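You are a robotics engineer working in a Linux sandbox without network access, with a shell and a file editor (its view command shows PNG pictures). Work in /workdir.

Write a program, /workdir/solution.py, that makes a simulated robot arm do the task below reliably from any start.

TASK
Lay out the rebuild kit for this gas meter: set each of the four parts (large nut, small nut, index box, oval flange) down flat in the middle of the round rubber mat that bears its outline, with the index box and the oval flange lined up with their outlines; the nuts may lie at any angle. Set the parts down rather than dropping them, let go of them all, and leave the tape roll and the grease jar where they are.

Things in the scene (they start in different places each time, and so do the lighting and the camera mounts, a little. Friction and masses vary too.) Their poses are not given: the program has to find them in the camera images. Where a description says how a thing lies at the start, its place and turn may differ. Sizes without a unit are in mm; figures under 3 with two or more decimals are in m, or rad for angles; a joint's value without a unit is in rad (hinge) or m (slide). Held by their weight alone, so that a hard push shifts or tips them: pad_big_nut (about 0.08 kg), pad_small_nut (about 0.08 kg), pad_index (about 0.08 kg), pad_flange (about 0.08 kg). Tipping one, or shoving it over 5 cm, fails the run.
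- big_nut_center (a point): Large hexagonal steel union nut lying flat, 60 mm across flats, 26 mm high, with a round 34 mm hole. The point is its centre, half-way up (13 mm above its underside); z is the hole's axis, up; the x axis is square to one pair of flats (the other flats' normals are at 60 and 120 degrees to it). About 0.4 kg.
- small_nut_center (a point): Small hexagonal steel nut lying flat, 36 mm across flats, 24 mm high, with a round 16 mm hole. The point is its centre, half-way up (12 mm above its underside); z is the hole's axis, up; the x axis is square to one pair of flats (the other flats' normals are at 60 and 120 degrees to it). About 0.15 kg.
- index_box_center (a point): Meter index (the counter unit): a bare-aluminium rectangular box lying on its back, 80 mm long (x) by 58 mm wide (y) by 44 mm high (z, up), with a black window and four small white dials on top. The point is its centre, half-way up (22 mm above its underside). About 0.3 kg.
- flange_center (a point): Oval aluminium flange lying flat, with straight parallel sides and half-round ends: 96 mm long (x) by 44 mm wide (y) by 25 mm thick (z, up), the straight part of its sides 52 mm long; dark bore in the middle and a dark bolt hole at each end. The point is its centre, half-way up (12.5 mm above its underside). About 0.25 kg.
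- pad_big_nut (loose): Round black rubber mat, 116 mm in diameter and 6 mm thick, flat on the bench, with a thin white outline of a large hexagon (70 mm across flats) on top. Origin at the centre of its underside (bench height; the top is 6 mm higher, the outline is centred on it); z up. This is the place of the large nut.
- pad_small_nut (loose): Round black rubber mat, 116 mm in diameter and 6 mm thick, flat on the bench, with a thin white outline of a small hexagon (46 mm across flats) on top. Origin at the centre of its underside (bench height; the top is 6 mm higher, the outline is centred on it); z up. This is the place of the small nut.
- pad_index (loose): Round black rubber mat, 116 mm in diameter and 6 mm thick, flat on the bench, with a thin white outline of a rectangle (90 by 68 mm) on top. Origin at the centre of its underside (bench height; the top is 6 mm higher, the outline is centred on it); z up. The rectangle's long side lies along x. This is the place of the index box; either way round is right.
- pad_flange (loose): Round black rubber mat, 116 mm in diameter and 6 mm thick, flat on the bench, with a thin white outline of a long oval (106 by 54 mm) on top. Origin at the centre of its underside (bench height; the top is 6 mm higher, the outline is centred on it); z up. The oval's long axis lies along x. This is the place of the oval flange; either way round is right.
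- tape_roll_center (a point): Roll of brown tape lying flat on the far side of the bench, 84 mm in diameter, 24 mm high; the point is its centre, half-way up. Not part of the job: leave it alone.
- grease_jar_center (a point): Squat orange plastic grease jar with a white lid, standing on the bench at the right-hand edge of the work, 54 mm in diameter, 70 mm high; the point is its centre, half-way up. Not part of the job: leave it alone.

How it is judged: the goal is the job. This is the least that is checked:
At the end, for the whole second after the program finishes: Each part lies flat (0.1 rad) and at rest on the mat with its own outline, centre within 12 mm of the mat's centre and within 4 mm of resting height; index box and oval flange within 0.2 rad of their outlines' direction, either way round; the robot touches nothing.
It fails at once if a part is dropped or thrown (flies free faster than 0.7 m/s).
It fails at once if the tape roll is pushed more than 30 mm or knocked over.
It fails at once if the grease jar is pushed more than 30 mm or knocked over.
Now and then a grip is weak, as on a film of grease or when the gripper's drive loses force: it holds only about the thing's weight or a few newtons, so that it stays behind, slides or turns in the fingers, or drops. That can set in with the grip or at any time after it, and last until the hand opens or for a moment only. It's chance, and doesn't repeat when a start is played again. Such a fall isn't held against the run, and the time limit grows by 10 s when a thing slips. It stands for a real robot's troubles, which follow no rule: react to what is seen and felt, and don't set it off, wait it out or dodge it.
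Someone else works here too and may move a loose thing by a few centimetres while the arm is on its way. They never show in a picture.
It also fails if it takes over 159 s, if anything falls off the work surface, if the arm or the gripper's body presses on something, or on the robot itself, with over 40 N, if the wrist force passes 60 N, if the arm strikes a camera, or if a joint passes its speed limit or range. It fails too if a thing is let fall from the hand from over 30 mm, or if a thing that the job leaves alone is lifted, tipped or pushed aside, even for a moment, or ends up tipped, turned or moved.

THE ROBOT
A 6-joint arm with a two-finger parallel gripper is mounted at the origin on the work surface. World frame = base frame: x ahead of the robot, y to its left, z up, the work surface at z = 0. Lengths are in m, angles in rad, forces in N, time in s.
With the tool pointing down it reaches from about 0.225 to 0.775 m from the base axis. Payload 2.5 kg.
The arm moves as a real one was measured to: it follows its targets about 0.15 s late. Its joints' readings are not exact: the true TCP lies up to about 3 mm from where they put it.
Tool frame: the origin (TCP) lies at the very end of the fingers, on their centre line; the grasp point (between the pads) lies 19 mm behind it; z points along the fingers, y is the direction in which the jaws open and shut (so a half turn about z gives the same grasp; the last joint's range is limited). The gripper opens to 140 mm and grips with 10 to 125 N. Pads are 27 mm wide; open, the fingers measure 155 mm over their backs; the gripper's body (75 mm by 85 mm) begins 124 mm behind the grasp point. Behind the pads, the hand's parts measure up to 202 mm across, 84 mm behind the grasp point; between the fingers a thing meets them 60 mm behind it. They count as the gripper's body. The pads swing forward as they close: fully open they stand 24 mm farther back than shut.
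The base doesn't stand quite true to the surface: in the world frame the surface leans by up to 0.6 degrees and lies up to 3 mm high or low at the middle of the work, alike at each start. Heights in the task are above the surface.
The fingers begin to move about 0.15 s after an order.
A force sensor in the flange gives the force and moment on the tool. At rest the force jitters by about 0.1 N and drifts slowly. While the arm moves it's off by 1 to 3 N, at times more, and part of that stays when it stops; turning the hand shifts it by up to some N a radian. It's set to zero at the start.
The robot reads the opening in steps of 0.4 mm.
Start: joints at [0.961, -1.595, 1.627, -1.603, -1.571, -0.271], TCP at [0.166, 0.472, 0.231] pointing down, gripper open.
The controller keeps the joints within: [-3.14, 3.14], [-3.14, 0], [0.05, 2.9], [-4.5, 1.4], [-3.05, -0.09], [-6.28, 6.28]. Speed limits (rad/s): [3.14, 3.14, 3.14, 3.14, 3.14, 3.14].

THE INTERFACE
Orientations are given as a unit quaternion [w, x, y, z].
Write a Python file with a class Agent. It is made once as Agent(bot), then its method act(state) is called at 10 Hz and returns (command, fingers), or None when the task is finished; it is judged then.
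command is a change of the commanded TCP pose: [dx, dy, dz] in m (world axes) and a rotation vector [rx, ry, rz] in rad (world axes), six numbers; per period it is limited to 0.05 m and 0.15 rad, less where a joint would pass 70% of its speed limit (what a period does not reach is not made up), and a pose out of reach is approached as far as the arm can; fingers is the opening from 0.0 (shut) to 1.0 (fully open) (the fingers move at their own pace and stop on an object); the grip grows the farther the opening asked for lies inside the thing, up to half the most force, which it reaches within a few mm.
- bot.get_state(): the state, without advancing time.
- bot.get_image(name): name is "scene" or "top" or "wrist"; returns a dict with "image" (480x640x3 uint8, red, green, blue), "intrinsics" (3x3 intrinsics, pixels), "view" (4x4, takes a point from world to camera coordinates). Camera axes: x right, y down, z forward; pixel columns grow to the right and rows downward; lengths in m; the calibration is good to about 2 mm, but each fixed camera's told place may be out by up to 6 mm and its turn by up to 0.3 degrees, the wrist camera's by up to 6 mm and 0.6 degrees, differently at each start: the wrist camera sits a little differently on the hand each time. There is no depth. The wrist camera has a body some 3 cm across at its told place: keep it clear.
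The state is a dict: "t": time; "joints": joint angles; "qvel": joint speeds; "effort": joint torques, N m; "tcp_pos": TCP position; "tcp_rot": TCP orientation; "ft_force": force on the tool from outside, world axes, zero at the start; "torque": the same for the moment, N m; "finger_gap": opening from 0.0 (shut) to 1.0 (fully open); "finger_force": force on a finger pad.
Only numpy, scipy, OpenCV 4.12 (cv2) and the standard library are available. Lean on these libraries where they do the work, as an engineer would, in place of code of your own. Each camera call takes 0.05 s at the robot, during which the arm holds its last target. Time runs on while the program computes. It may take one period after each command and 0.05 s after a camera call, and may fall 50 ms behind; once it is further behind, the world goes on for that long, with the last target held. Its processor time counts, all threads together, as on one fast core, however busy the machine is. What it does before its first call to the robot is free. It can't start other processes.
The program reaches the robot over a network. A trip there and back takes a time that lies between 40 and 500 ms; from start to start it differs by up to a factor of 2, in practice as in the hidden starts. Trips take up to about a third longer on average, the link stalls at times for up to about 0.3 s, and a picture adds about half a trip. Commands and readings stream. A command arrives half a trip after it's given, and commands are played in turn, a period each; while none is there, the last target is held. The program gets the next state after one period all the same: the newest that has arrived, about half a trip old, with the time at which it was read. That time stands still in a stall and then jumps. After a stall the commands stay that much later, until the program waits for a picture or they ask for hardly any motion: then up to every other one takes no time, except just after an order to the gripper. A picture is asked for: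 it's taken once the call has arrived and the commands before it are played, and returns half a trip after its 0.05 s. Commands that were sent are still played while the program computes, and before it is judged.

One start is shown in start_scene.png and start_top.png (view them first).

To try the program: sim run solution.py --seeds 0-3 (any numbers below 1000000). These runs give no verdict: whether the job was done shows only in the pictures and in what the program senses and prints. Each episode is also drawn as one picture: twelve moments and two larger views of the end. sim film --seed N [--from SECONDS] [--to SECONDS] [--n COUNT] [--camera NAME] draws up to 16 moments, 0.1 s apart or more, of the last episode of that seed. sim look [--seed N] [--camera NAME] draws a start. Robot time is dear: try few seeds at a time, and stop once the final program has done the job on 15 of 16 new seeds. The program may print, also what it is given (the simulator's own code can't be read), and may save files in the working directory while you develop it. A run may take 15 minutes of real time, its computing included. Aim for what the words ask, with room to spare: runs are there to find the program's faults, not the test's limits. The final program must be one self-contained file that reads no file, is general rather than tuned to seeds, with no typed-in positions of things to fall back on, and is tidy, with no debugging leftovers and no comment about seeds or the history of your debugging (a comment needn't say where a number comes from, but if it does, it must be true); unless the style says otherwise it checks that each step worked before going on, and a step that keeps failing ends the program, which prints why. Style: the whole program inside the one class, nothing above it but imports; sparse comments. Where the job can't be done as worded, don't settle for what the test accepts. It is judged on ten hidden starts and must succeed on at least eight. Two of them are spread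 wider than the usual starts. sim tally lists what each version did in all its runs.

View /workdir/start_scene.png

View /workdir/start_top.png

```bash
cd /workdir; ls -la; sim --help; sim run --help; sim look --help; sim film --help; python3 -V; nproc
```

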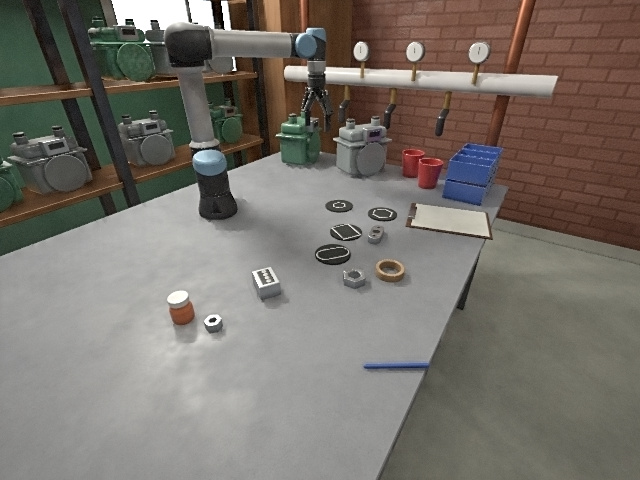

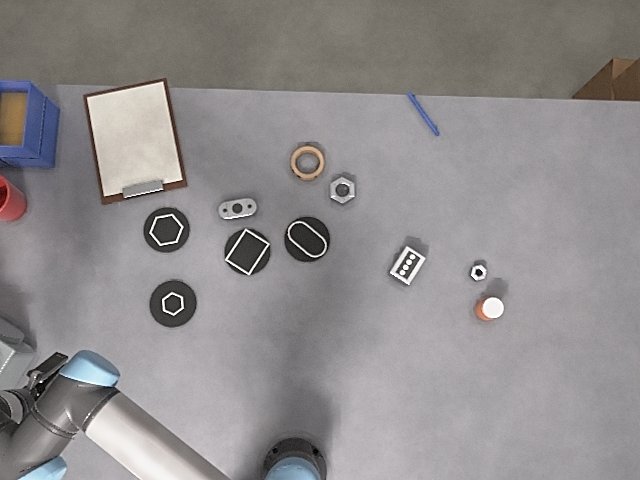

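```text
total 820
drwxr-xr-x  3 agent agent   4096 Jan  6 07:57 .
drwxr-xr-x 23 root  root    4096 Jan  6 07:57 ..
drwxr-xr-x  2 agent agent   4096 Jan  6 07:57 pics
-rw-r--r--  1 agent agent 414296 Jan  1  1970 start_scene.png
-rw-r--r--  1 agent agent 405851 Jan  1  1970 start_top.png
usage: sim [-h] {run,look,film,tally} ...

positional arguments:
  {run,look,film,tally}

options:
  -h, --help            show this help message and exit
usage: sim run [-h] [--seeds SEEDS] [--film] program

positional arguments:
  program

options:
  -h, --help     show this help message and exit
  --seeds SEEDS
  --film
usage: sim look [-h] [--seed SEED] [--camera CAMERA]

options:
  -h, --help       show this help message and exit
  --seed SEED
  --camera CAMERA
usage: sim film [-h] [--seed SEED] [--from START] [--to STOP] [--n N]
                [--camera CAMERA]

options:
  -h, --help       show this help message and exit
  --seed SEED
  --from START
  --to STOP
  --n N
  --camera CAMERA
Python 3.13.15
4
```

```bash
cd /workdir; for s in 1 2 3 4 5 6 7 8; do sim look --seed $s --camera top; done; sim look --seed 1 --camera wrist; ls pics; sim tally; python3 -c "import cv2,scipy,numpy;print(cv2.__version__,scipy.__version__,numpy.__version__)"
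```

```text
picture: /workdir/pics/look_1.png
picture: /workdir/pics/look_2.png
picture: /workdir/pics/look_3.png
picture: /workdir/pics/look_4.png
picture: /workdir/pics/look_5.png
picture: /workdir/pics/look_6.png
picture: /workdir/pics/look_7.png
picture: /workdir/pics/look_8.png
picture: /workdir/pics/look_9.png
look_1.png
look_2.png
look_3.png
look_4.png
look_5.png
look_6.png
look_7.png
look_8.png
look_9.png
no runs yet
4.12.0 1.16.1 2.3.5
```

```bash
cd /workdir; python3 -c "
import cv2,numpy as np
I=[cv2.imread(f'pics/look_{i}.png') for i in range(1,10)]
print([i.shape for i in I])
cv2.imwrite('m.png',np.vstack([np.hstack(I[k*3:k*3+3]) for k in range(3)]))"
```

View /workdir/m.png

```text
[(480, 640, 3), (480, 640, 3), (480, 640, 3), (480, 640, 3), (480, 640, 3), (480, 640, 3), (480, 640, 3), (480, 640, 3), (480, 640, 3)]
```

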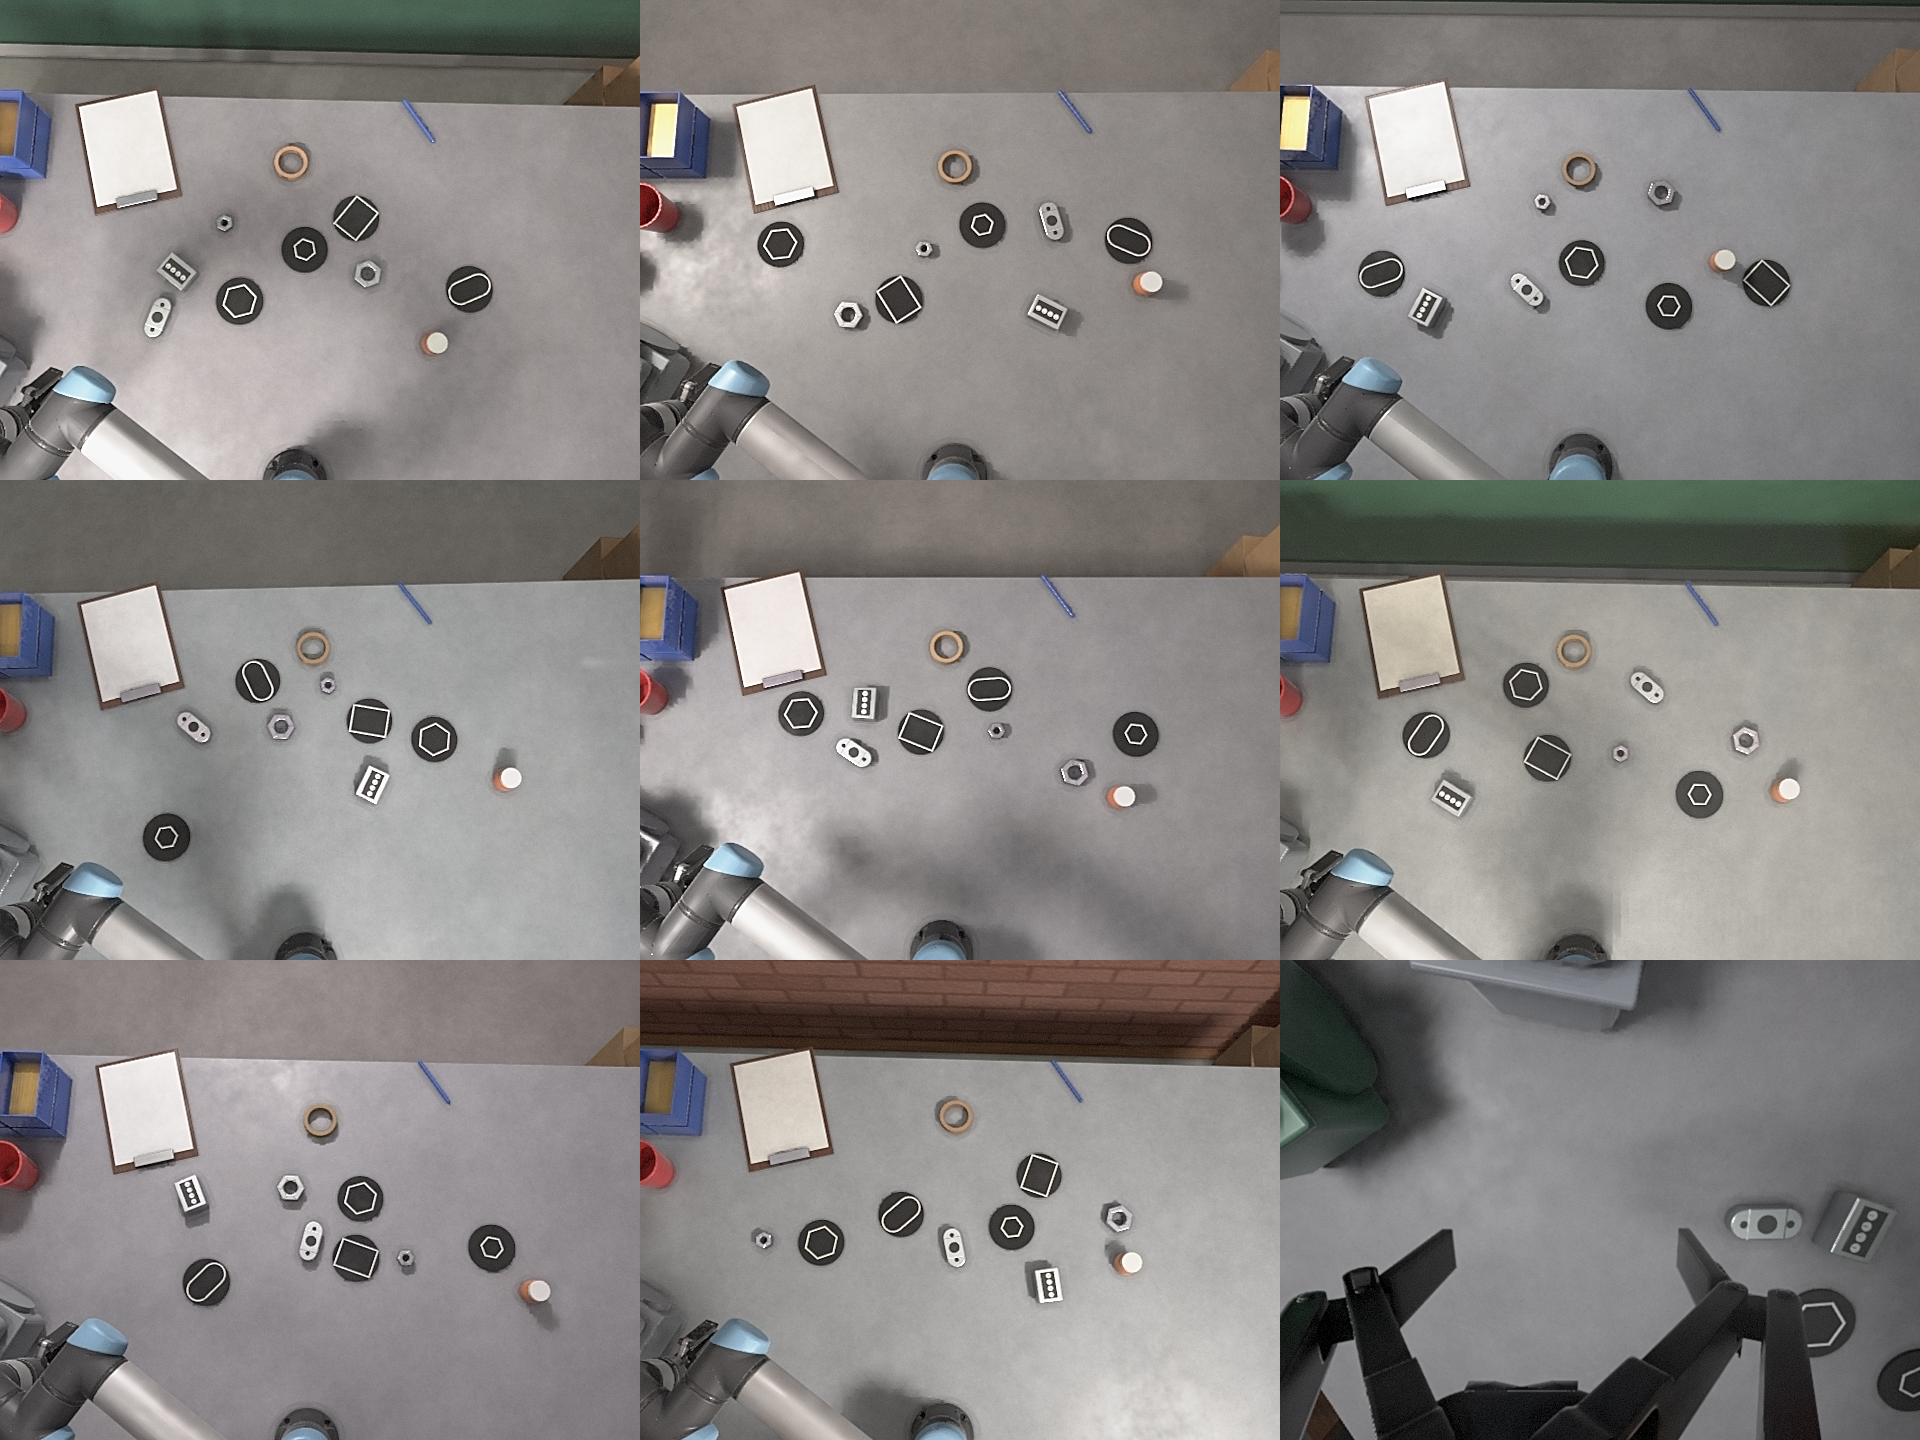

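```bash
cd /workdir; mkdir -p d; cat > probe.py <<'E'
import numpy as np, pickle, time
from scipy.spatial.transform import Rotation as R
np.set_printoptions(precision=4,suppress=True,linewidth=160)
class Agent:
    def __init__(s,bot):
        s.bot=bot; s.g=s.run(); s.log=[]; s.pics=[]
    def act(s,st):
        s.st=st; s.log.append((st,getattr(s,'p',None)))
        return next(s.g,None)
    def pic(s,n):
        r=s.bot.get_image(n); st=s.bot.get_state(); s.pics.append((n,r,st)); print(n,st['t'],r.keys()); return r
    def go(s,p,yaw,f):
        Rt=R.from_euler('z',yaw)*R.from_euler('x',np.pi)
        d=np.array(p)-s.p; w=(Rt*s.R.inv()).as_rotvec()
        n=int(max(np.linalg.norm(d)/0.02,np.linalg.norm(w)/0.08,4))+1
        u=np.linspace(0,1,n+1); u=u*u*(3-2*u)
        for k in np.diff(u):
            s.p=s.p+d*k
            yield np.r_[d*k,w*k],f
        s.R=Rt
        for _ in range(8): yield np.zeros(6),f
        print('at',s.st['t'],s.p,s.st['tcp_pos'],s.st['joints'],s.st['ft_force'],s.st['finger_gap'])
    def run(s):
        st=s.st; print(st)
        s.p=np.array(st['tcp_pos']); q=st['tcp_rot']; s.R=R.from_quat(q,scalar_first=True); print(s.R.as_matrix())
        for n in ('top','scene','wrist'):
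            r=s.pic(n); print(r['intrinsics'],np.linalg.inv(r['view']))
        T=np.eye(4);T[:3,:3]=s.R.as_matrix();T[:3,3]=s.p
        print(np.linalg.inv(T)@np.linalg.inv(r['view']))
        y0=np.arctan2(T[1,0],T[0,0]); print(y0)
        for p,y,f in [((.40,.30,.15),y0,1),((.45,.1,.15),y0-.8,.6),((.5,-.17,.15),y0-1.6,.6),((.5,-.17,.08),y0-1.6,.4),((.45,-.3,.25),y0-2.4,0)]:
            yield from s.go(p,y,f)
            s.pic('wrist'); s.pic('top')
        pickle.dump((s.log,s.pics),open('d/probe.pk','wb'))
E
sim run probe.py --seeds 1
```

```text
seed 1: ran (13.15 s, 0.07 s of it while the program computed)
  peaks (forces smoothed over 0.04 s; joint_speed as a share of its limit): {'wrist_N': 1.1, 'joint_speed': 0.23}
  printed:
    {'t': 0.0, 'joints': array([ 0.9607, -1.5945,  1.6272, -1.6035, -1.5708, -0.2713]), 'qvel': array([-0.0007,  0.0004, -0.0026, -0.0002,  0.0031,  0.0025]), 'effort': array([ -0.0669, -22.7722, -23.6889,  -2.6727,   0.0222,   0.0313]), 'tcp_pos': array([0.1662, 0.4716, 0.2312]), 'tcp_rot': array([0.    , 0.8162, 0.5778, 0.    ]), 'ft_force': array([0., 0., 0.]), 'torque': array([0.008 , 0.0054, 0.003 ]), 'finger_force': 0.0, 'finger_gap': 1.0002857142857142}
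    [[ 0.3324  0.9432  0.    ]
     [ 0.9432 -0.3324  0.    ]
     [ 0.      0.     -1.    ]]
    top 0.1167 dict_keys(['image', 'intrinsics', 'view'])
    [[610.0632   0.     316.8879]
     [  0.     610.0632 242.2481]
     [  0.       0.       1.    ]] [[ 0.0142 -0.9839  0.1782  0.2941]
     [-0.9998 -0.0165 -0.0115 -0.0192]
     [ 0.0142 -0.178  -0.9839  1.4931]
     [ 0.      0.      0.      1.    ]]
    scene 0.275 dict_keys(['image', 'intrinsics', 'view'])
    [[326.2546   0.     322.6261]
     [  0.     326.2546 238.4365]
     [  0.       0.       1.    ]] [[ 0.8693  0.2465 -0.4284  1.0067]
     [ 0.494  -0.4624  0.7363 -0.7906]
     [-0.0166 -0.8517 -0.5237  0.5729]
     [ 0.      0.      0.      1.    ]]
    wrist 0.425 dict_keys(['image', 'intrinsics', 'view'])
    [[337.3082   0.     320.8696]
     [  0.     337.3082 234.9651]
     [  0.       0.       1.    ]] [[ 0.9429 -0.3227 -0.0825  0.2105]
     [-0.3331 -0.9146 -0.2291  0.5421]
     [-0.0015  0.2435 -0.9699  0.4558]
     [ 0.      0.      0.      1.    ]]
    [[-0.0007 -0.9699 -0.2435  0.0812]
     [ 1.     -0.0004 -0.0016  0.0183]
     [ 0.0015 -0.2435  0.9699 -0.2246]
     [ 0.      0.      0.      1.    ]]
    1.2319919999990296
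    at 2.825 [0.4  0.3  0.15] [0.4  0.3  0.15] [ 0.3722 -1.568   1.8105 -1.8133 -1.5708 -0.8598] [-0.0522  1.326  -0.3365] 1.0002857142857142
    wrist 2.9917 dict_keys(['image', 'intrinsics', 'view'])
    top 3.15 dict_keys(['image', 'intrinsics', 'view'])
    at 5.0583 [0.45 0.1  0.15] [0.45 0.1  0.15] [-0.0763 -1.6649  1.9024 -1.8084 -1.5708 -0.5083] [-4.4241 -0.3888  0.5773] 0.6001714285714286
    wrist 5.2167 dict_keys(['image', 'intrinsics', 'view'])
    top 5.3833 dict_keys(['image', 'intrinsics', 'view'])
    at 7.5833 [ 0.5  -0.17  0.15] [ 0.5  -0.17  0.15] [-0.5843 -1.5001  1.7398 -1.8105 -1.5708 -0.2163] [-8.9962  1.2553  0.1096] 0.6001714285714286
    wrist 7.75 dict_keys(['image', 'intrinsics', 'view'])
    top 7.9083 dict_keys(['image', 'intrinsics', 'view'])
    at 9.2083 [ 0.5  -0.17  0.08] [ 0.5  -0.17  0.08] [-0.5843 -1.445   1.8676 -1.9934 -1.5708 -0.2163] [-8.9207  1.8069  0.4046] 0.4001142857142857
    wrist 9.3833 dict_keys(['image', 'intrinsics', 'view'])
    top 9.5333 dict_keys(['image', 'intrinsics', 'view'])
    at 11.4333 [ 0.45 -0.3   0.25] [ 0.45 -0.3   0.25] [-0.8384 -1.4954  1.4773 -1.5528 -1.5708  0.3296] [-9.3698  6.8237 -0.6136] 0.0
    wrist 11.6 dict_keys(['image', 'intrinsics', 'view'])
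    top 11.75 dict_keys(['image', 'intrinsics', 'view'])
seed 1 drawn, picture: /workdir/pics/film_1_1.png
1 run
```

```bash
cd /workdir; python3 -c "
import cv2,numpy as np,pickle
L,P=pickle.load(open('d/probe.pk','rb'))
I=[p[1]['image'][...,::-1] for p in P[3:]]
cv2.imwrite('m.png',np.vstack([np.hstack(I[0:6:2]),np.hstack(I[6:10:2]+[I[5]])]))
cv2.imwrite('m2.png',cv2.resize(P[0][1]['image'][130:380,120:520,::-1],None,fx=4,fy=4,interpolation=cv2.INTER_CUBIC))
np.set_printoptions(precision=4,suppress=True,linewidth=160)
for s,p in L[:60]: print(round(s['t'],3),p,s['tcp_pos'],s['ft_force'],round(s['finger_gap'],3))
"
```

View /workdir/m.png

View /workdir/m2.png

View /workdir/pics/film_1_1.png

```text
0.0 None [0.1662 0.4716 0.2312] [0. 0. 0.] 1.0
0.525 [0.1688 0.4697 0.2303] [0.1662 0.4716 0.2312] [ 0.2578  0.0174 -0.0589] 1.0
0.617 [0.1762 0.4642 0.2277] [0.1667 0.4712 0.231 ] [ 0.0412  0.1707 -0.0281] 1.0
0.717 [0.1878 0.4558 0.2237] [0.1695 0.4692 0.2301] [-0.8155  0.5747 -0.9679] 1.0
0.825 [0.2027 0.4448 0.2185] [0.1768 0.4639 0.2275] [-0.5477  1.2658 -0.1853] 1.0
0.925 [0.2204 0.4318 0.2124] [0.1877 0.456  0.2238] [-1.337   1.3853 -0.6924] 1.0
1.025 [0.2402 0.4173 0.2055] [0.2021 0.4456 0.2188] [-0.9321  0.5474  0.351 ] 1.0
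1.125 [0.2613 0.4018 0.1982] [0.2185 0.4337 0.2132] [-0.1978  1.0078 -0.2358] 1.0
1.225 [0.2831 0.3858 0.1906] [0.2372 0.4202 0.2067] [-1.3147  0.8633  0.4793] 1.0
1.325 [0.3049 0.3698 0.183 ] [0.2577 0.4052 0.1996] [0.469 0.839 0.756] 1.0
1.425 [0.326  0.3543 0.1757] [0.2791 0.3896 0.1922] [ 2.1604  1.8001 -0.7647] 1.0
1.517 [0.3458 0.3398 0.1688] [0.2989 0.3751 0.1853] [ 0.2133 -0.3266  0.5109] 1.0
1.625 [0.3635 0.3268 0.1627] [0.3216 0.3583 0.1773] [-0.5785  1.2374 -0.5967] 1.0
1.725 [0.3784 0.3158 0.1575] [0.3414 0.3437 0.1705] [-0.6833  0.3091 -0.0797] 1.0
1.817 [0.39   0.3074 0.1535] [0.3578 0.3315 0.1647] [0.1014 1.0329 0.6799] 1.0
1.908 [0.3974 0.3019 0.1509] [0.3721 0.3209 0.1597] [1.1584 0.4828 1.1432] 1.0
2.025 [0.4  0.3  0.15] [0.3864 0.3102 0.1547] [ 0.6267  0.2586 -0.5447] 1.0
2.125 [0.4  0.3  0.15] [0.3944 0.3042 0.1519] [0.1502 0.4002 0.0459] 1.0
2.225 [0.4  0.3  0.15] [0.3983 0.3012 0.1505] [1.6268 0.8829 0.0183] 1.0
2.325 [0.4  0.3  0.15] [0.3996 0.3003 0.1501] [-0.0702  0.7471 -0.0589] 1.0
2.425 [0.4  0.3  0.15] [0.3999 0.3001 0.15  ] [ 0.2591  1.0441 -0.3703] 1.0
2.525 [0.4  0.3  0.15] [0.4  0.3  0.15] [ 0.0048  1.196  -0.3547] 1.0
2.625 [0.4  0.3  0.15] [0.4  0.3  0.15] [-0.3802  1.3728 -0.5257] 1.0
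2.725 [0.4  0.3  0.15] [0.4  0.3  0.15] [-0.2731  0.9665 -0.6373] 1.0
2.825 [0.4  0.3  0.15] [0.4  0.3  0.15] [-0.0522  1.326  -0.3365] 1.0
3.258 [0.4012 0.2953 0.15  ] [0.4  0.3  0.15] [-0.0796  1.2946 -0.1255] 1.0
3.35 [0.4044 0.2826 0.15  ] [0.4003 0.2989 0.15  ] [-1.0704  0.6208 -0.2054] 1.0
3.458 [0.4091 0.2635 0.15  ] [0.4017 0.2929 0.1499] [-0.2845  0.6449  0.4865] 0.87
3.558 [0.415  0.2399 0.15  ] [0.4048 0.2815 0.15  ] [-1.1613  0.8888 -0.8414] 0.692
3.658 [0.4216 0.2136 0.15  ] [0.4093 0.2639 0.15  ] [-1.0961  0.9611 -1.5727] 0.6
3.758 [0.4284 0.1864 0.15  ] [0.4151 0.2416 0.15  ] [-0.3403  1.1888 -1.4514] 0.6
3.858 [0.435  0.1601 0.15  ] [0.4215 0.2163 0.1501] [-2.4244  0.0572 -0.7861] 0.6
3.958 [0.4409 0.1365 0.15  ] [0.4282 0.1899 0.1501] [-3.7854 -0.3393 -2.6045] 0.6
4.042 [0.4456 0.1174 0.15  ] [0.4336 0.1683 0.15  ] [-2.5381  0.3887 -0.2906] 0.6
4.158 [0.4488 0.1047 0.15  ] [0.4404 0.1409 0.15  ] [-2.7297 -0.8815  0.6101] 0.6
4.25 [0.45 0.1  0.15] [0.4446 0.1232 0.15  ] [-4.0835 -2.4119 -0.4614] 0.6
4.358 [0.45 0.1  0.15] [0.448  0.1089 0.15  ] [-3.0699 -1.3248  0.4816] 0.6
4.458 [0.45 0.1  0.15] [0.4494 0.1026 0.15  ] [-4.2728 -1.6686  0.3833] 0.6
4.558 [0.45 0.1  0.15] [0.4499 0.1007 0.15  ] [-4.1677 -0.4538 -0.2212] 0.6
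4.658 [0.45 0.1  0.15] [0.45   0.1002 0.15  ] [-4.4888 -0.875  -0.2085] 0.6
4.758 [0.45 0.1  0.15] [0.45 0.1  0.15] [-4.337  -0.5949  0.012 ] 0.6
4.858 [0.45 0.1  0.15] [0.45 0.1  0.15] [-4.6315 -0.309   0.1476] 0.6
4.95 [0.45 0.1  0.15] [0.45 0.1  0.15] [-4.4693 -0.6361  0.2243] 0.6
5.058 [0.45 0.1  0.15] [0.45 0.1  0.15] [-4.4241 -0.3888  0.5773] 0.6
5.475 [0.4507 0.0961 0.15  ] [0.45 0.1  0.15] [-4.8192 -0.3633  0.0472] 0.6
5.583 [0.4528 0.085  0.15  ] [0.4502 0.0989 0.15  ] [-4.7817 -0.2401  0.2569] 0.6
5.683 [0.4559 0.0681 0.15  ] [0.4511 0.0945 0.15  ] [-4.638   0.5836 -0.3225] 0.6
5.775 [0.4599 0.0465 0.15  ] [0.4528 0.0854 0.15  ] [-5.1079  1.08   -0.4171] 0.6
5.883 [0.4646 0.0213 0.15  ] [0.4561 0.0685 0.15  ] [-5.5261  0.7028 -0.5012] 0.6
5.983 [ 0.4697 -0.0063  0.15  ] [0.4601 0.0479 0.15  ] [-7.8761 -1.2498 -0.6007] 0.6
6.083 [ 0.475 -0.035  0.15 ] [0.4645 0.0248 0.15  ] [-4.336  -0.5536  0.9067] 0.6
6.183 [ 0.4803 -0.0637  0.15  ] [ 0.4694 -0.0012  0.1501] [-6.0991  0.5876  0.1786] 0.6
6.283 [ 0.4854 -0.0913  0.15  ] [ 0.4746 -0.029   0.1501] [-6.6412  0.6396 -0.2564] 0.6
6.375 [ 0.4901 -0.1165  0.15  ] [ 0.4795 -0.0549  0.1501] [-8.6285  1.3988 -0.4161] 0.6
6.483 [ 0.4941 -0.1381  0.15  ] [ 0.4849 -0.0847  0.1501] [-7.1535  0.0469 -1.123 ] 0.6
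6.583 [ 0.4972 -0.155   0.15  ] [ 0.4895 -0.11    0.1501] [-8.7759  0.701   1.1615] 0.6
6.683 [ 0.4993 -0.1661  0.15  ] [ 0.4934 -0.1321  0.1501] [-9.4966 -0.4387 -0.3302] 0.6
6.783 [ 0.5  -0.17  0.15] [ 0.4965 -0.1497  0.15  ] [-9.1264  1.8824 -0.6456] 0.6
6.867 [ 0.5  -0.17  0.15] [ 0.4983 -0.1601  0.15  ] [-7.2463  1.7689 -0.2052] 0.6
6.983 [ 0.5  -0.17  0.15] [ 0.4995 -0.1675  0.15  ] [-8.0163  1.2966  0.0084] 0.6
```

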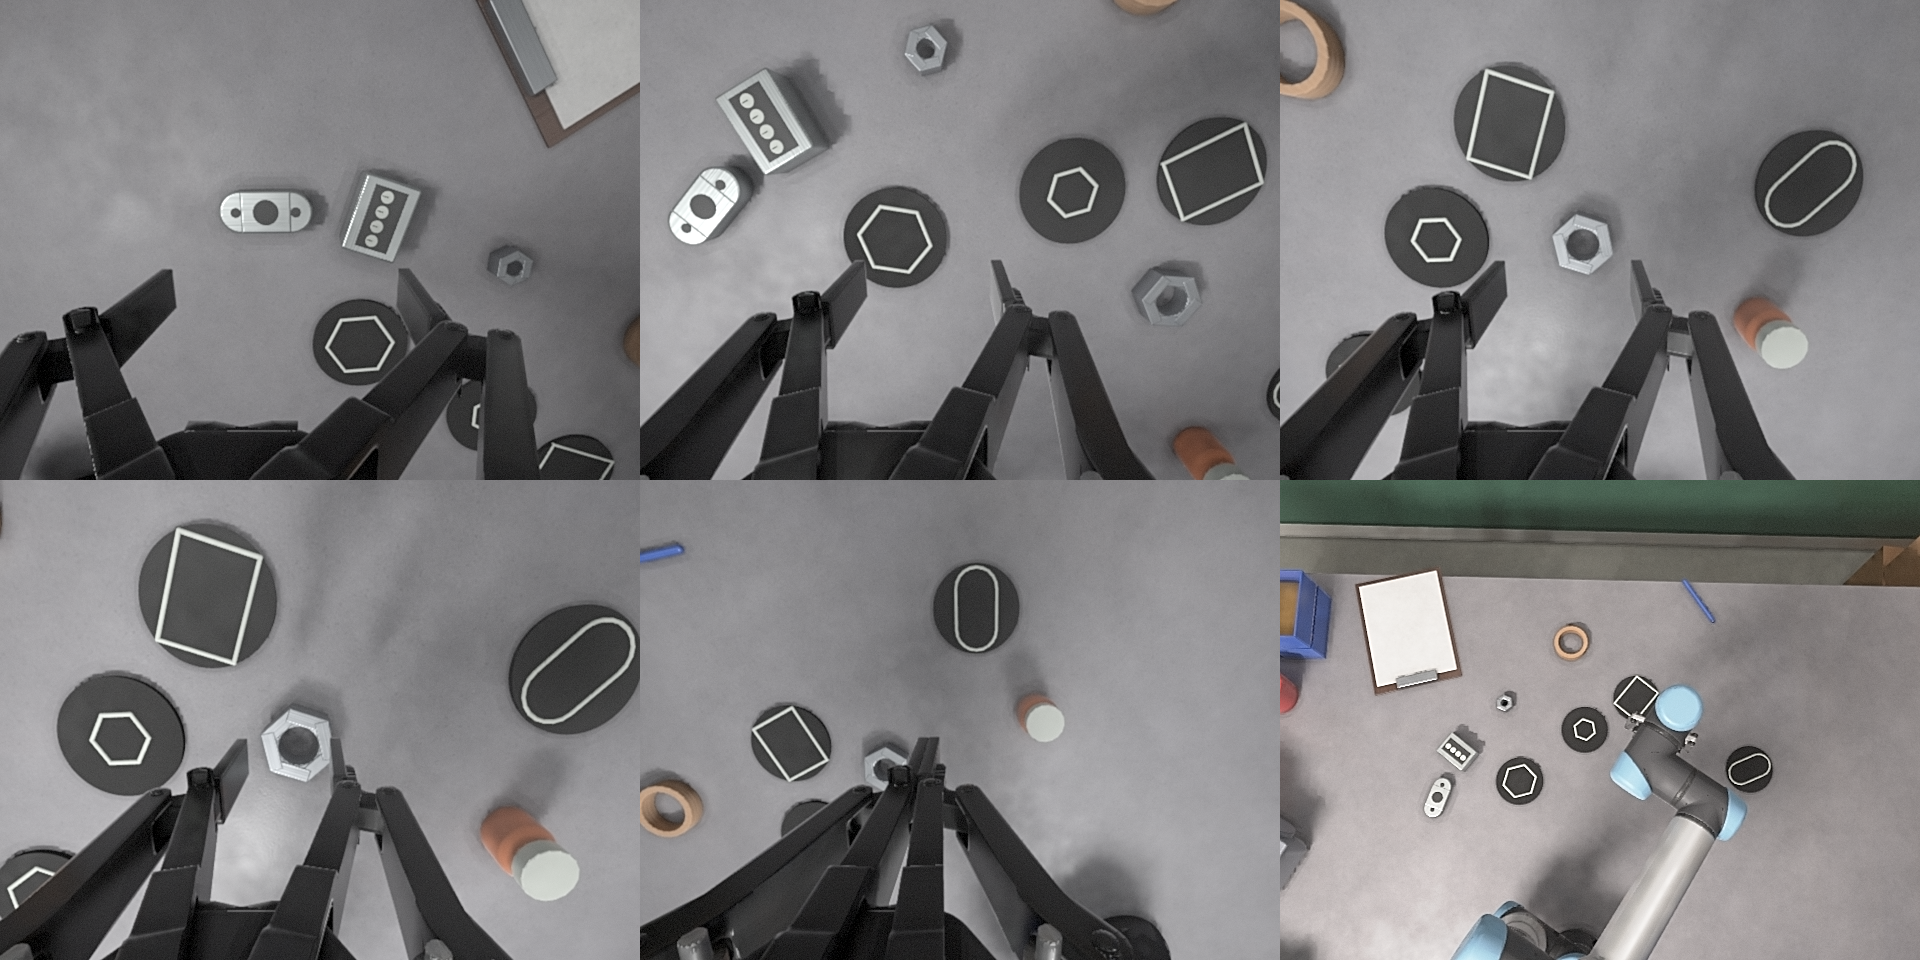

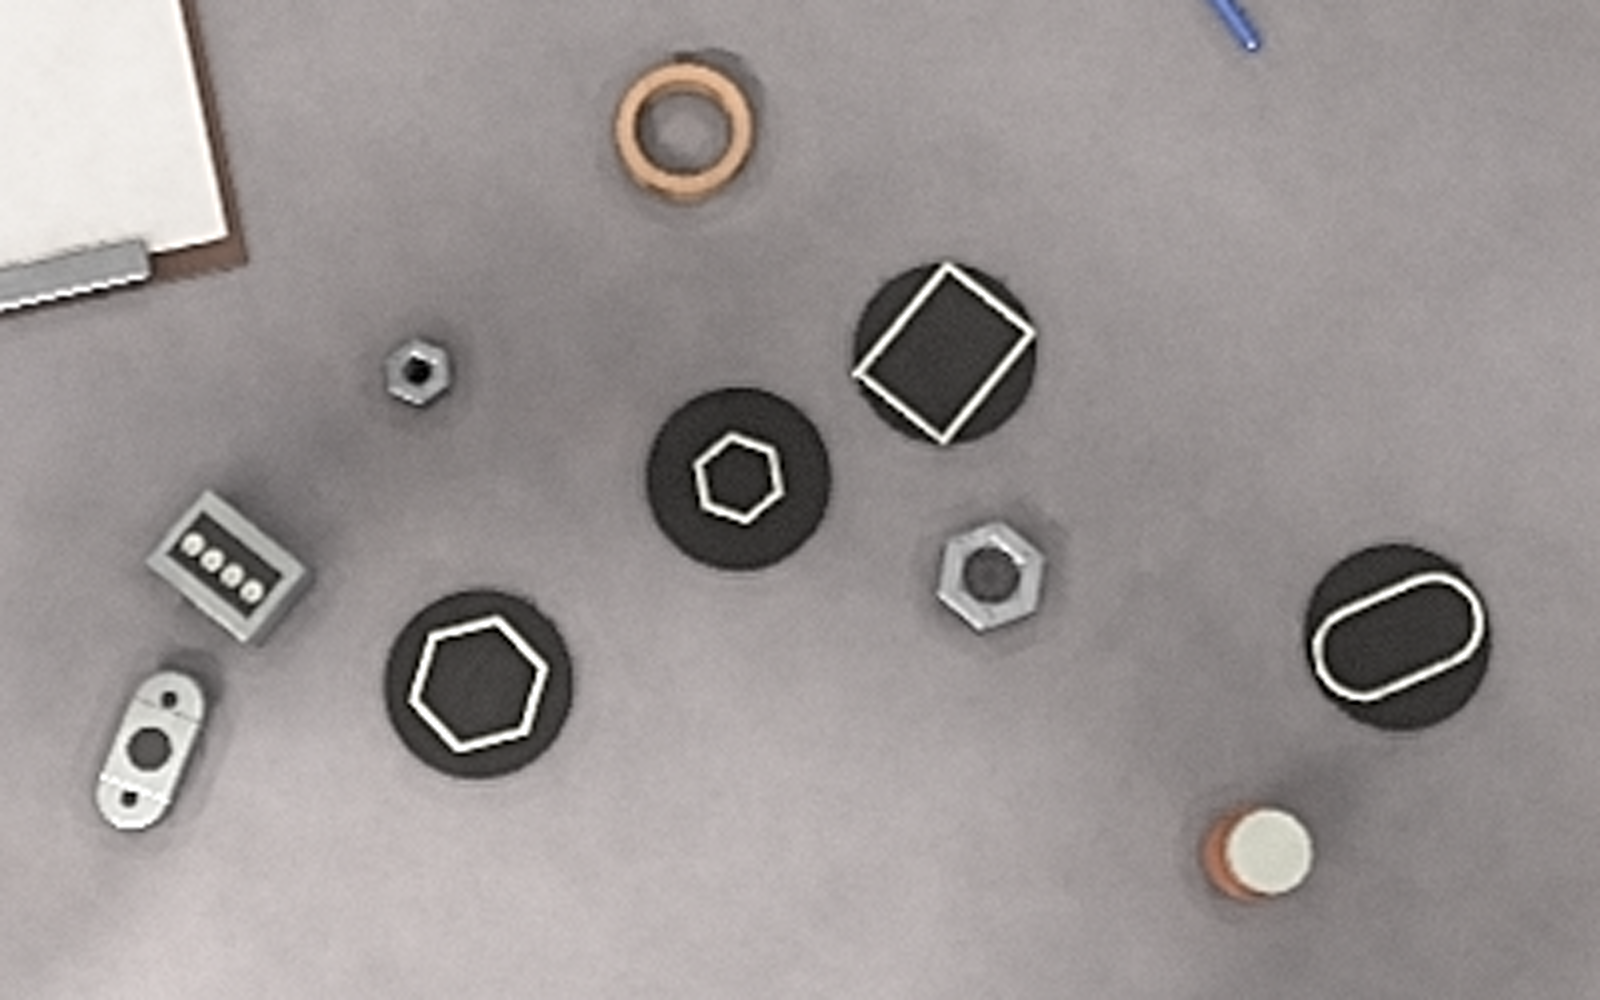

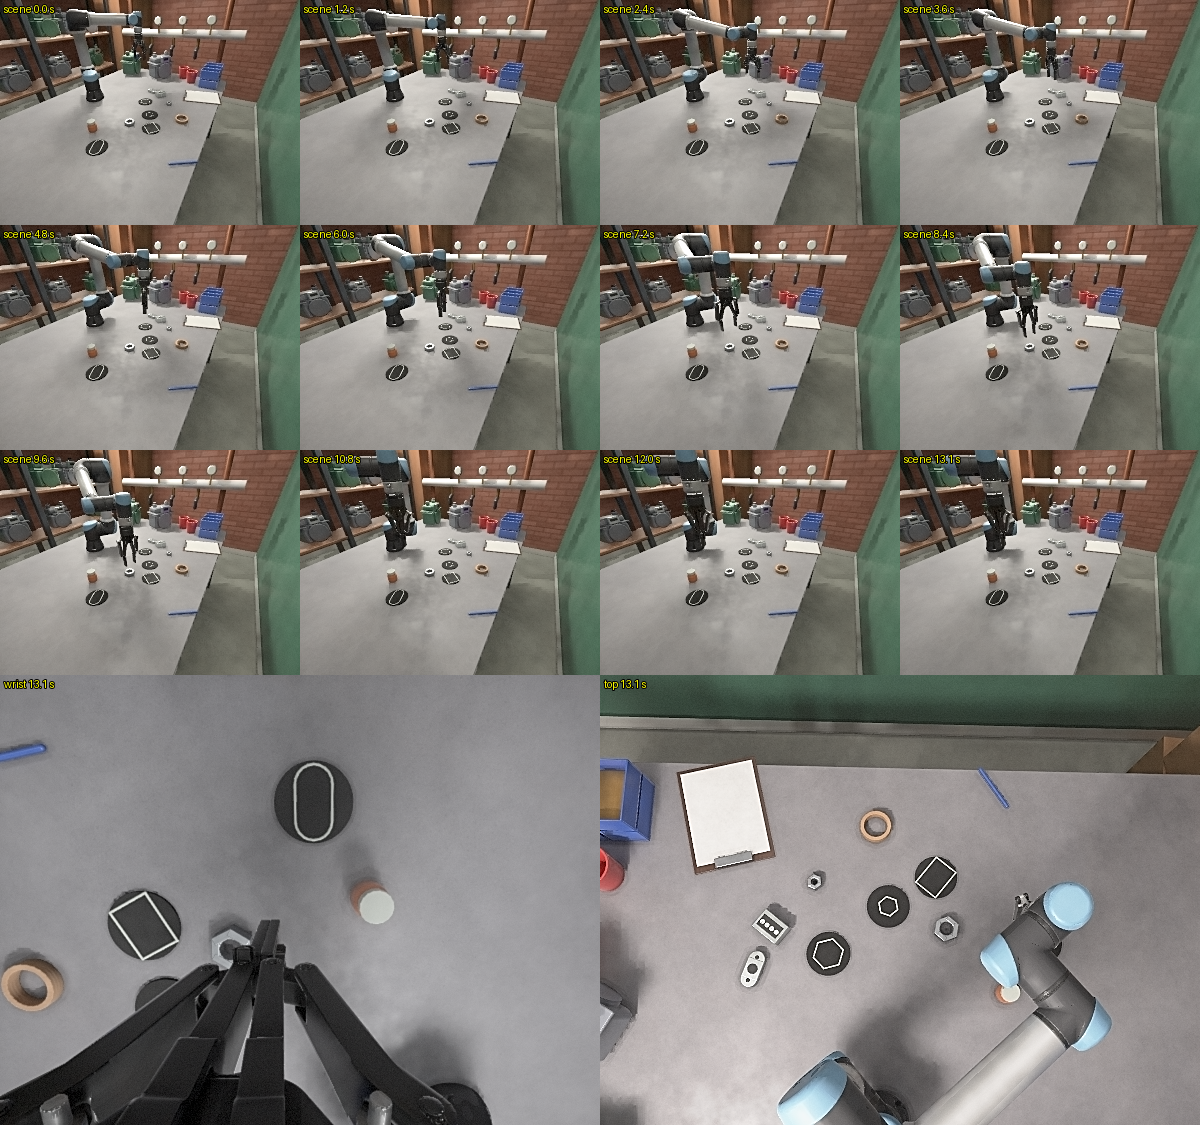

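```bash
cd /workdir; python3 - <<'E'
s=open('probe.py').read()
s=s[:s.index("        for n in ('top'")]+'''        for p,f in [((.27,.25),.5),((.68,.10),.5),((.65,-.3),0)]:
            y=np.arctan2(p[1],p[0])
            yield from s.go((*s.p[:2],.09),np.arctan2(s.p[1],s.p[0]),f)
            yield from s.go((*p,.09),y,f)
            yield from s.go((*p,.010),y,f)
            f0=s.st['ft_force'][2]; k=0
            for i in range(60):
                d=-.0006 if k==0 else 0
                if s.st['ft_force'][2]-f0>3 or k: k+=1
                print(s.st['t'],round(s.p[2],4),s.st['tcp_pos'][2].round(4),s.st['ft_force'][2]-f0,s.st['finger_gap'],s.st['finger_force'])
                if k>5: break
                s.p[2]+=d
                yield np.array([0,0,d,0,0,0]),f
'''
open('probe2.py','w').write(s)
E
sim run probe2.py --seeds 1
python3 -c "
import cv2,numpy as np,pickle
L,P=pickle.load(open('d/probe.pk','rb'))
def rect(r,c,z,h=.07,res=.00025):
    K=r['intrinsics'];V=r['view'];n=int(2*h/res)
    A=np.array([[res,0,c[0]-h],[0,res,c[1]-h],[0,0,z],[0,0,1]])
    return cv2.warpPerspective(r['image'][...,::-1],K@V[:3]@A,(n,n),flags=cv2.INTER_CUBIC|cv2.WARP_INVERSE_MAP)
def bp(r,u,v,z):
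    T=np.linalg.inv(r['view']);d=T[:3,:3]@np.linalg.solve(r['intrinsics'],[u,v,1]);return T[:3,3]+d*(z-T[2,3])/d[2]
o=[]
for i,u,v,z in [(3,266,212,.025),(3,381,218,.044),(9,297,265,.026),(9,208,114,.006),(9,120,258,.006),(7,529,183,.006)]:
    r=P[i][1];o.append(rect(r,bp(r,u,v,z),z))
cv2.imwrite('m.png',np.vstack([np.hstack(o[:3]),np.hstack(o[3:])]))
"
```

View /workdir/m.png

```text
seed 1: stopped at 7.58 s: the force at the wrist passed 60 N (7.58 s)
  peaks (forces smoothed over 0.04 s; joint_speed as a share of its limit): {'wrist_N': 60.32, 'joint_speed': 0.22}
  printed:
    {'t': 0.0, 'joints': array([ 0.9607, -1.5945,  1.6272, -1.6035, -1.5708, -0.2713]), 'qvel': array([-0.0007,  0.0004, -0.0026, -0.0002,  0.0031,  0.0025]), 'effort': array([ -0.0669, -22.7722, -23.6889,  -2.6727,   0.0222,   0.0313]), 'tcp_pos': array([0.1662, 0.4716, 0.2312]), 'tcp_rot': array([0.    , 0.8162, 0.5778, 0.    ]), 'ft_force': array([0., 0., 0.]), 'torque': array([0.008 , 0.0054, 0.003 ]), 'finger_force': 0.0, 'finger_gap': 1.0002857142857142}
    [[ 0.3324  0.9432  0.    ]
     [ 0.9432 -0.3324  0.    ]
     [ 0.      0.     -1.    ]]
    at 1.5667 [0.1662 0.4716 0.09  ] [0.1662 0.4716 0.09  ] [ 0.9607 -1.5212  1.9239 -1.9734 -1.5708 -0.2713] [0.4349 0.1363 0.5112] 0.5001428571428571
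    at 3.6667 [0.27 0.25 0.09] [0.27 0.25 0.09] [ 0.3742 -1.8699  2.2222 -1.9231 -1.5708 -0.3727] [-2.6564 -0.0587 -0.0778] 0.5001428571428571
    at 4.9583 [0.27 0.25 0.01] [0.27 0.25 0.01] [ 0.3742 -1.7525  2.3705 -2.1888 -1.5708 -0.3727] [-2.8957 -0.9835  0.1604] 0.5001428571428571
    4.9583 0.01 0.01 0.0 0.5001428571428571 0.0
    5.0667 0.0094 0.01 0.14560691871229642 0.5001428571428571 0.0
    5.1667 0.0088 0.0099 0.05223713763045287 0.5001428571428571 0.0
    5.2667 0.0082 0.0095 0.13484064370309035 0.5001428571428571 0.0
    5.3667 0.0076 0.009 0.6891597601056654 0.5001428571428571 0.0
    5.4667 0.007 0.0084 0.5877317984467564 0.5001428571428571 0.0
    5.5667 0.0064 0.0078 0.8165933154412571 0.5001428571428571 0.0
    5.6667 0.0058 0.0072 0.38719562529928475 0.5001428571428571 0.0
    5.7583 0.0052 0.0066 0.3958879709765204 0.5001428571428571 0.0
    5.8667 0.0046 0.006 0.37050762944083715 0.5001428571428571 0.0
    5.9667 0.004 0.0054 0.2964892440687374 0.5001428571428571 0.0
    6.0583 0.0034 0.0048 0.2782029572208112 0.5001428571428571 0.0
    6.1667 0.0028 0.0042 0.006782031265887223 0.5001428571428571 0.0
    6.2583 0.0022 0.0036 0.04595691201769575 0.5001428571428571 0.0
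    6.3667 0.0016 0.003 -0.4370260578977219 0.5001428571428571 0.0
    6.4667 0.001 0.0024 -0.3030851624435081 0.5001428571428571 0.0
    6.5583 0.0004 0.0018 -0.033978842016577054 0.5001428571428571 0.0
    6.6667 -0.0002 0.0012 0.7773959636301805 0.5001428571428571 0.0
    6.7667 -0.0008 0.0006 0.5068594943646757 0.5001428571428571 0.0
    6.85 -0.0014 0.0001 0.042105614872920416 0.5001428571428571 0.0
    6.9667 -0.002 -0.0006 0.6803094214360044 0.5001428571428571 0.0
    7.0583 -0.0026 -0.0012 0.0008374196447967219 0.5001428571428571 0.0
    7.1583 -0.0032 -0.0018 -0.3375839623937887 0.5001428571428571 0.0
    7.2667 -0.0038 -0.0024 0.1441949392312784 0.5001428571428571 0.0
    7.3583 -0.0044 -0.0029 13.537615193095132 0.5001428571428571 6.487564247217961
    7.4583 -0.005 -0.0031 36.25429690062313 0.5001428571428571 17.79479437507689
seed 1 drawn, picture: /workdir/pics/film_2_1.png
1 run
```

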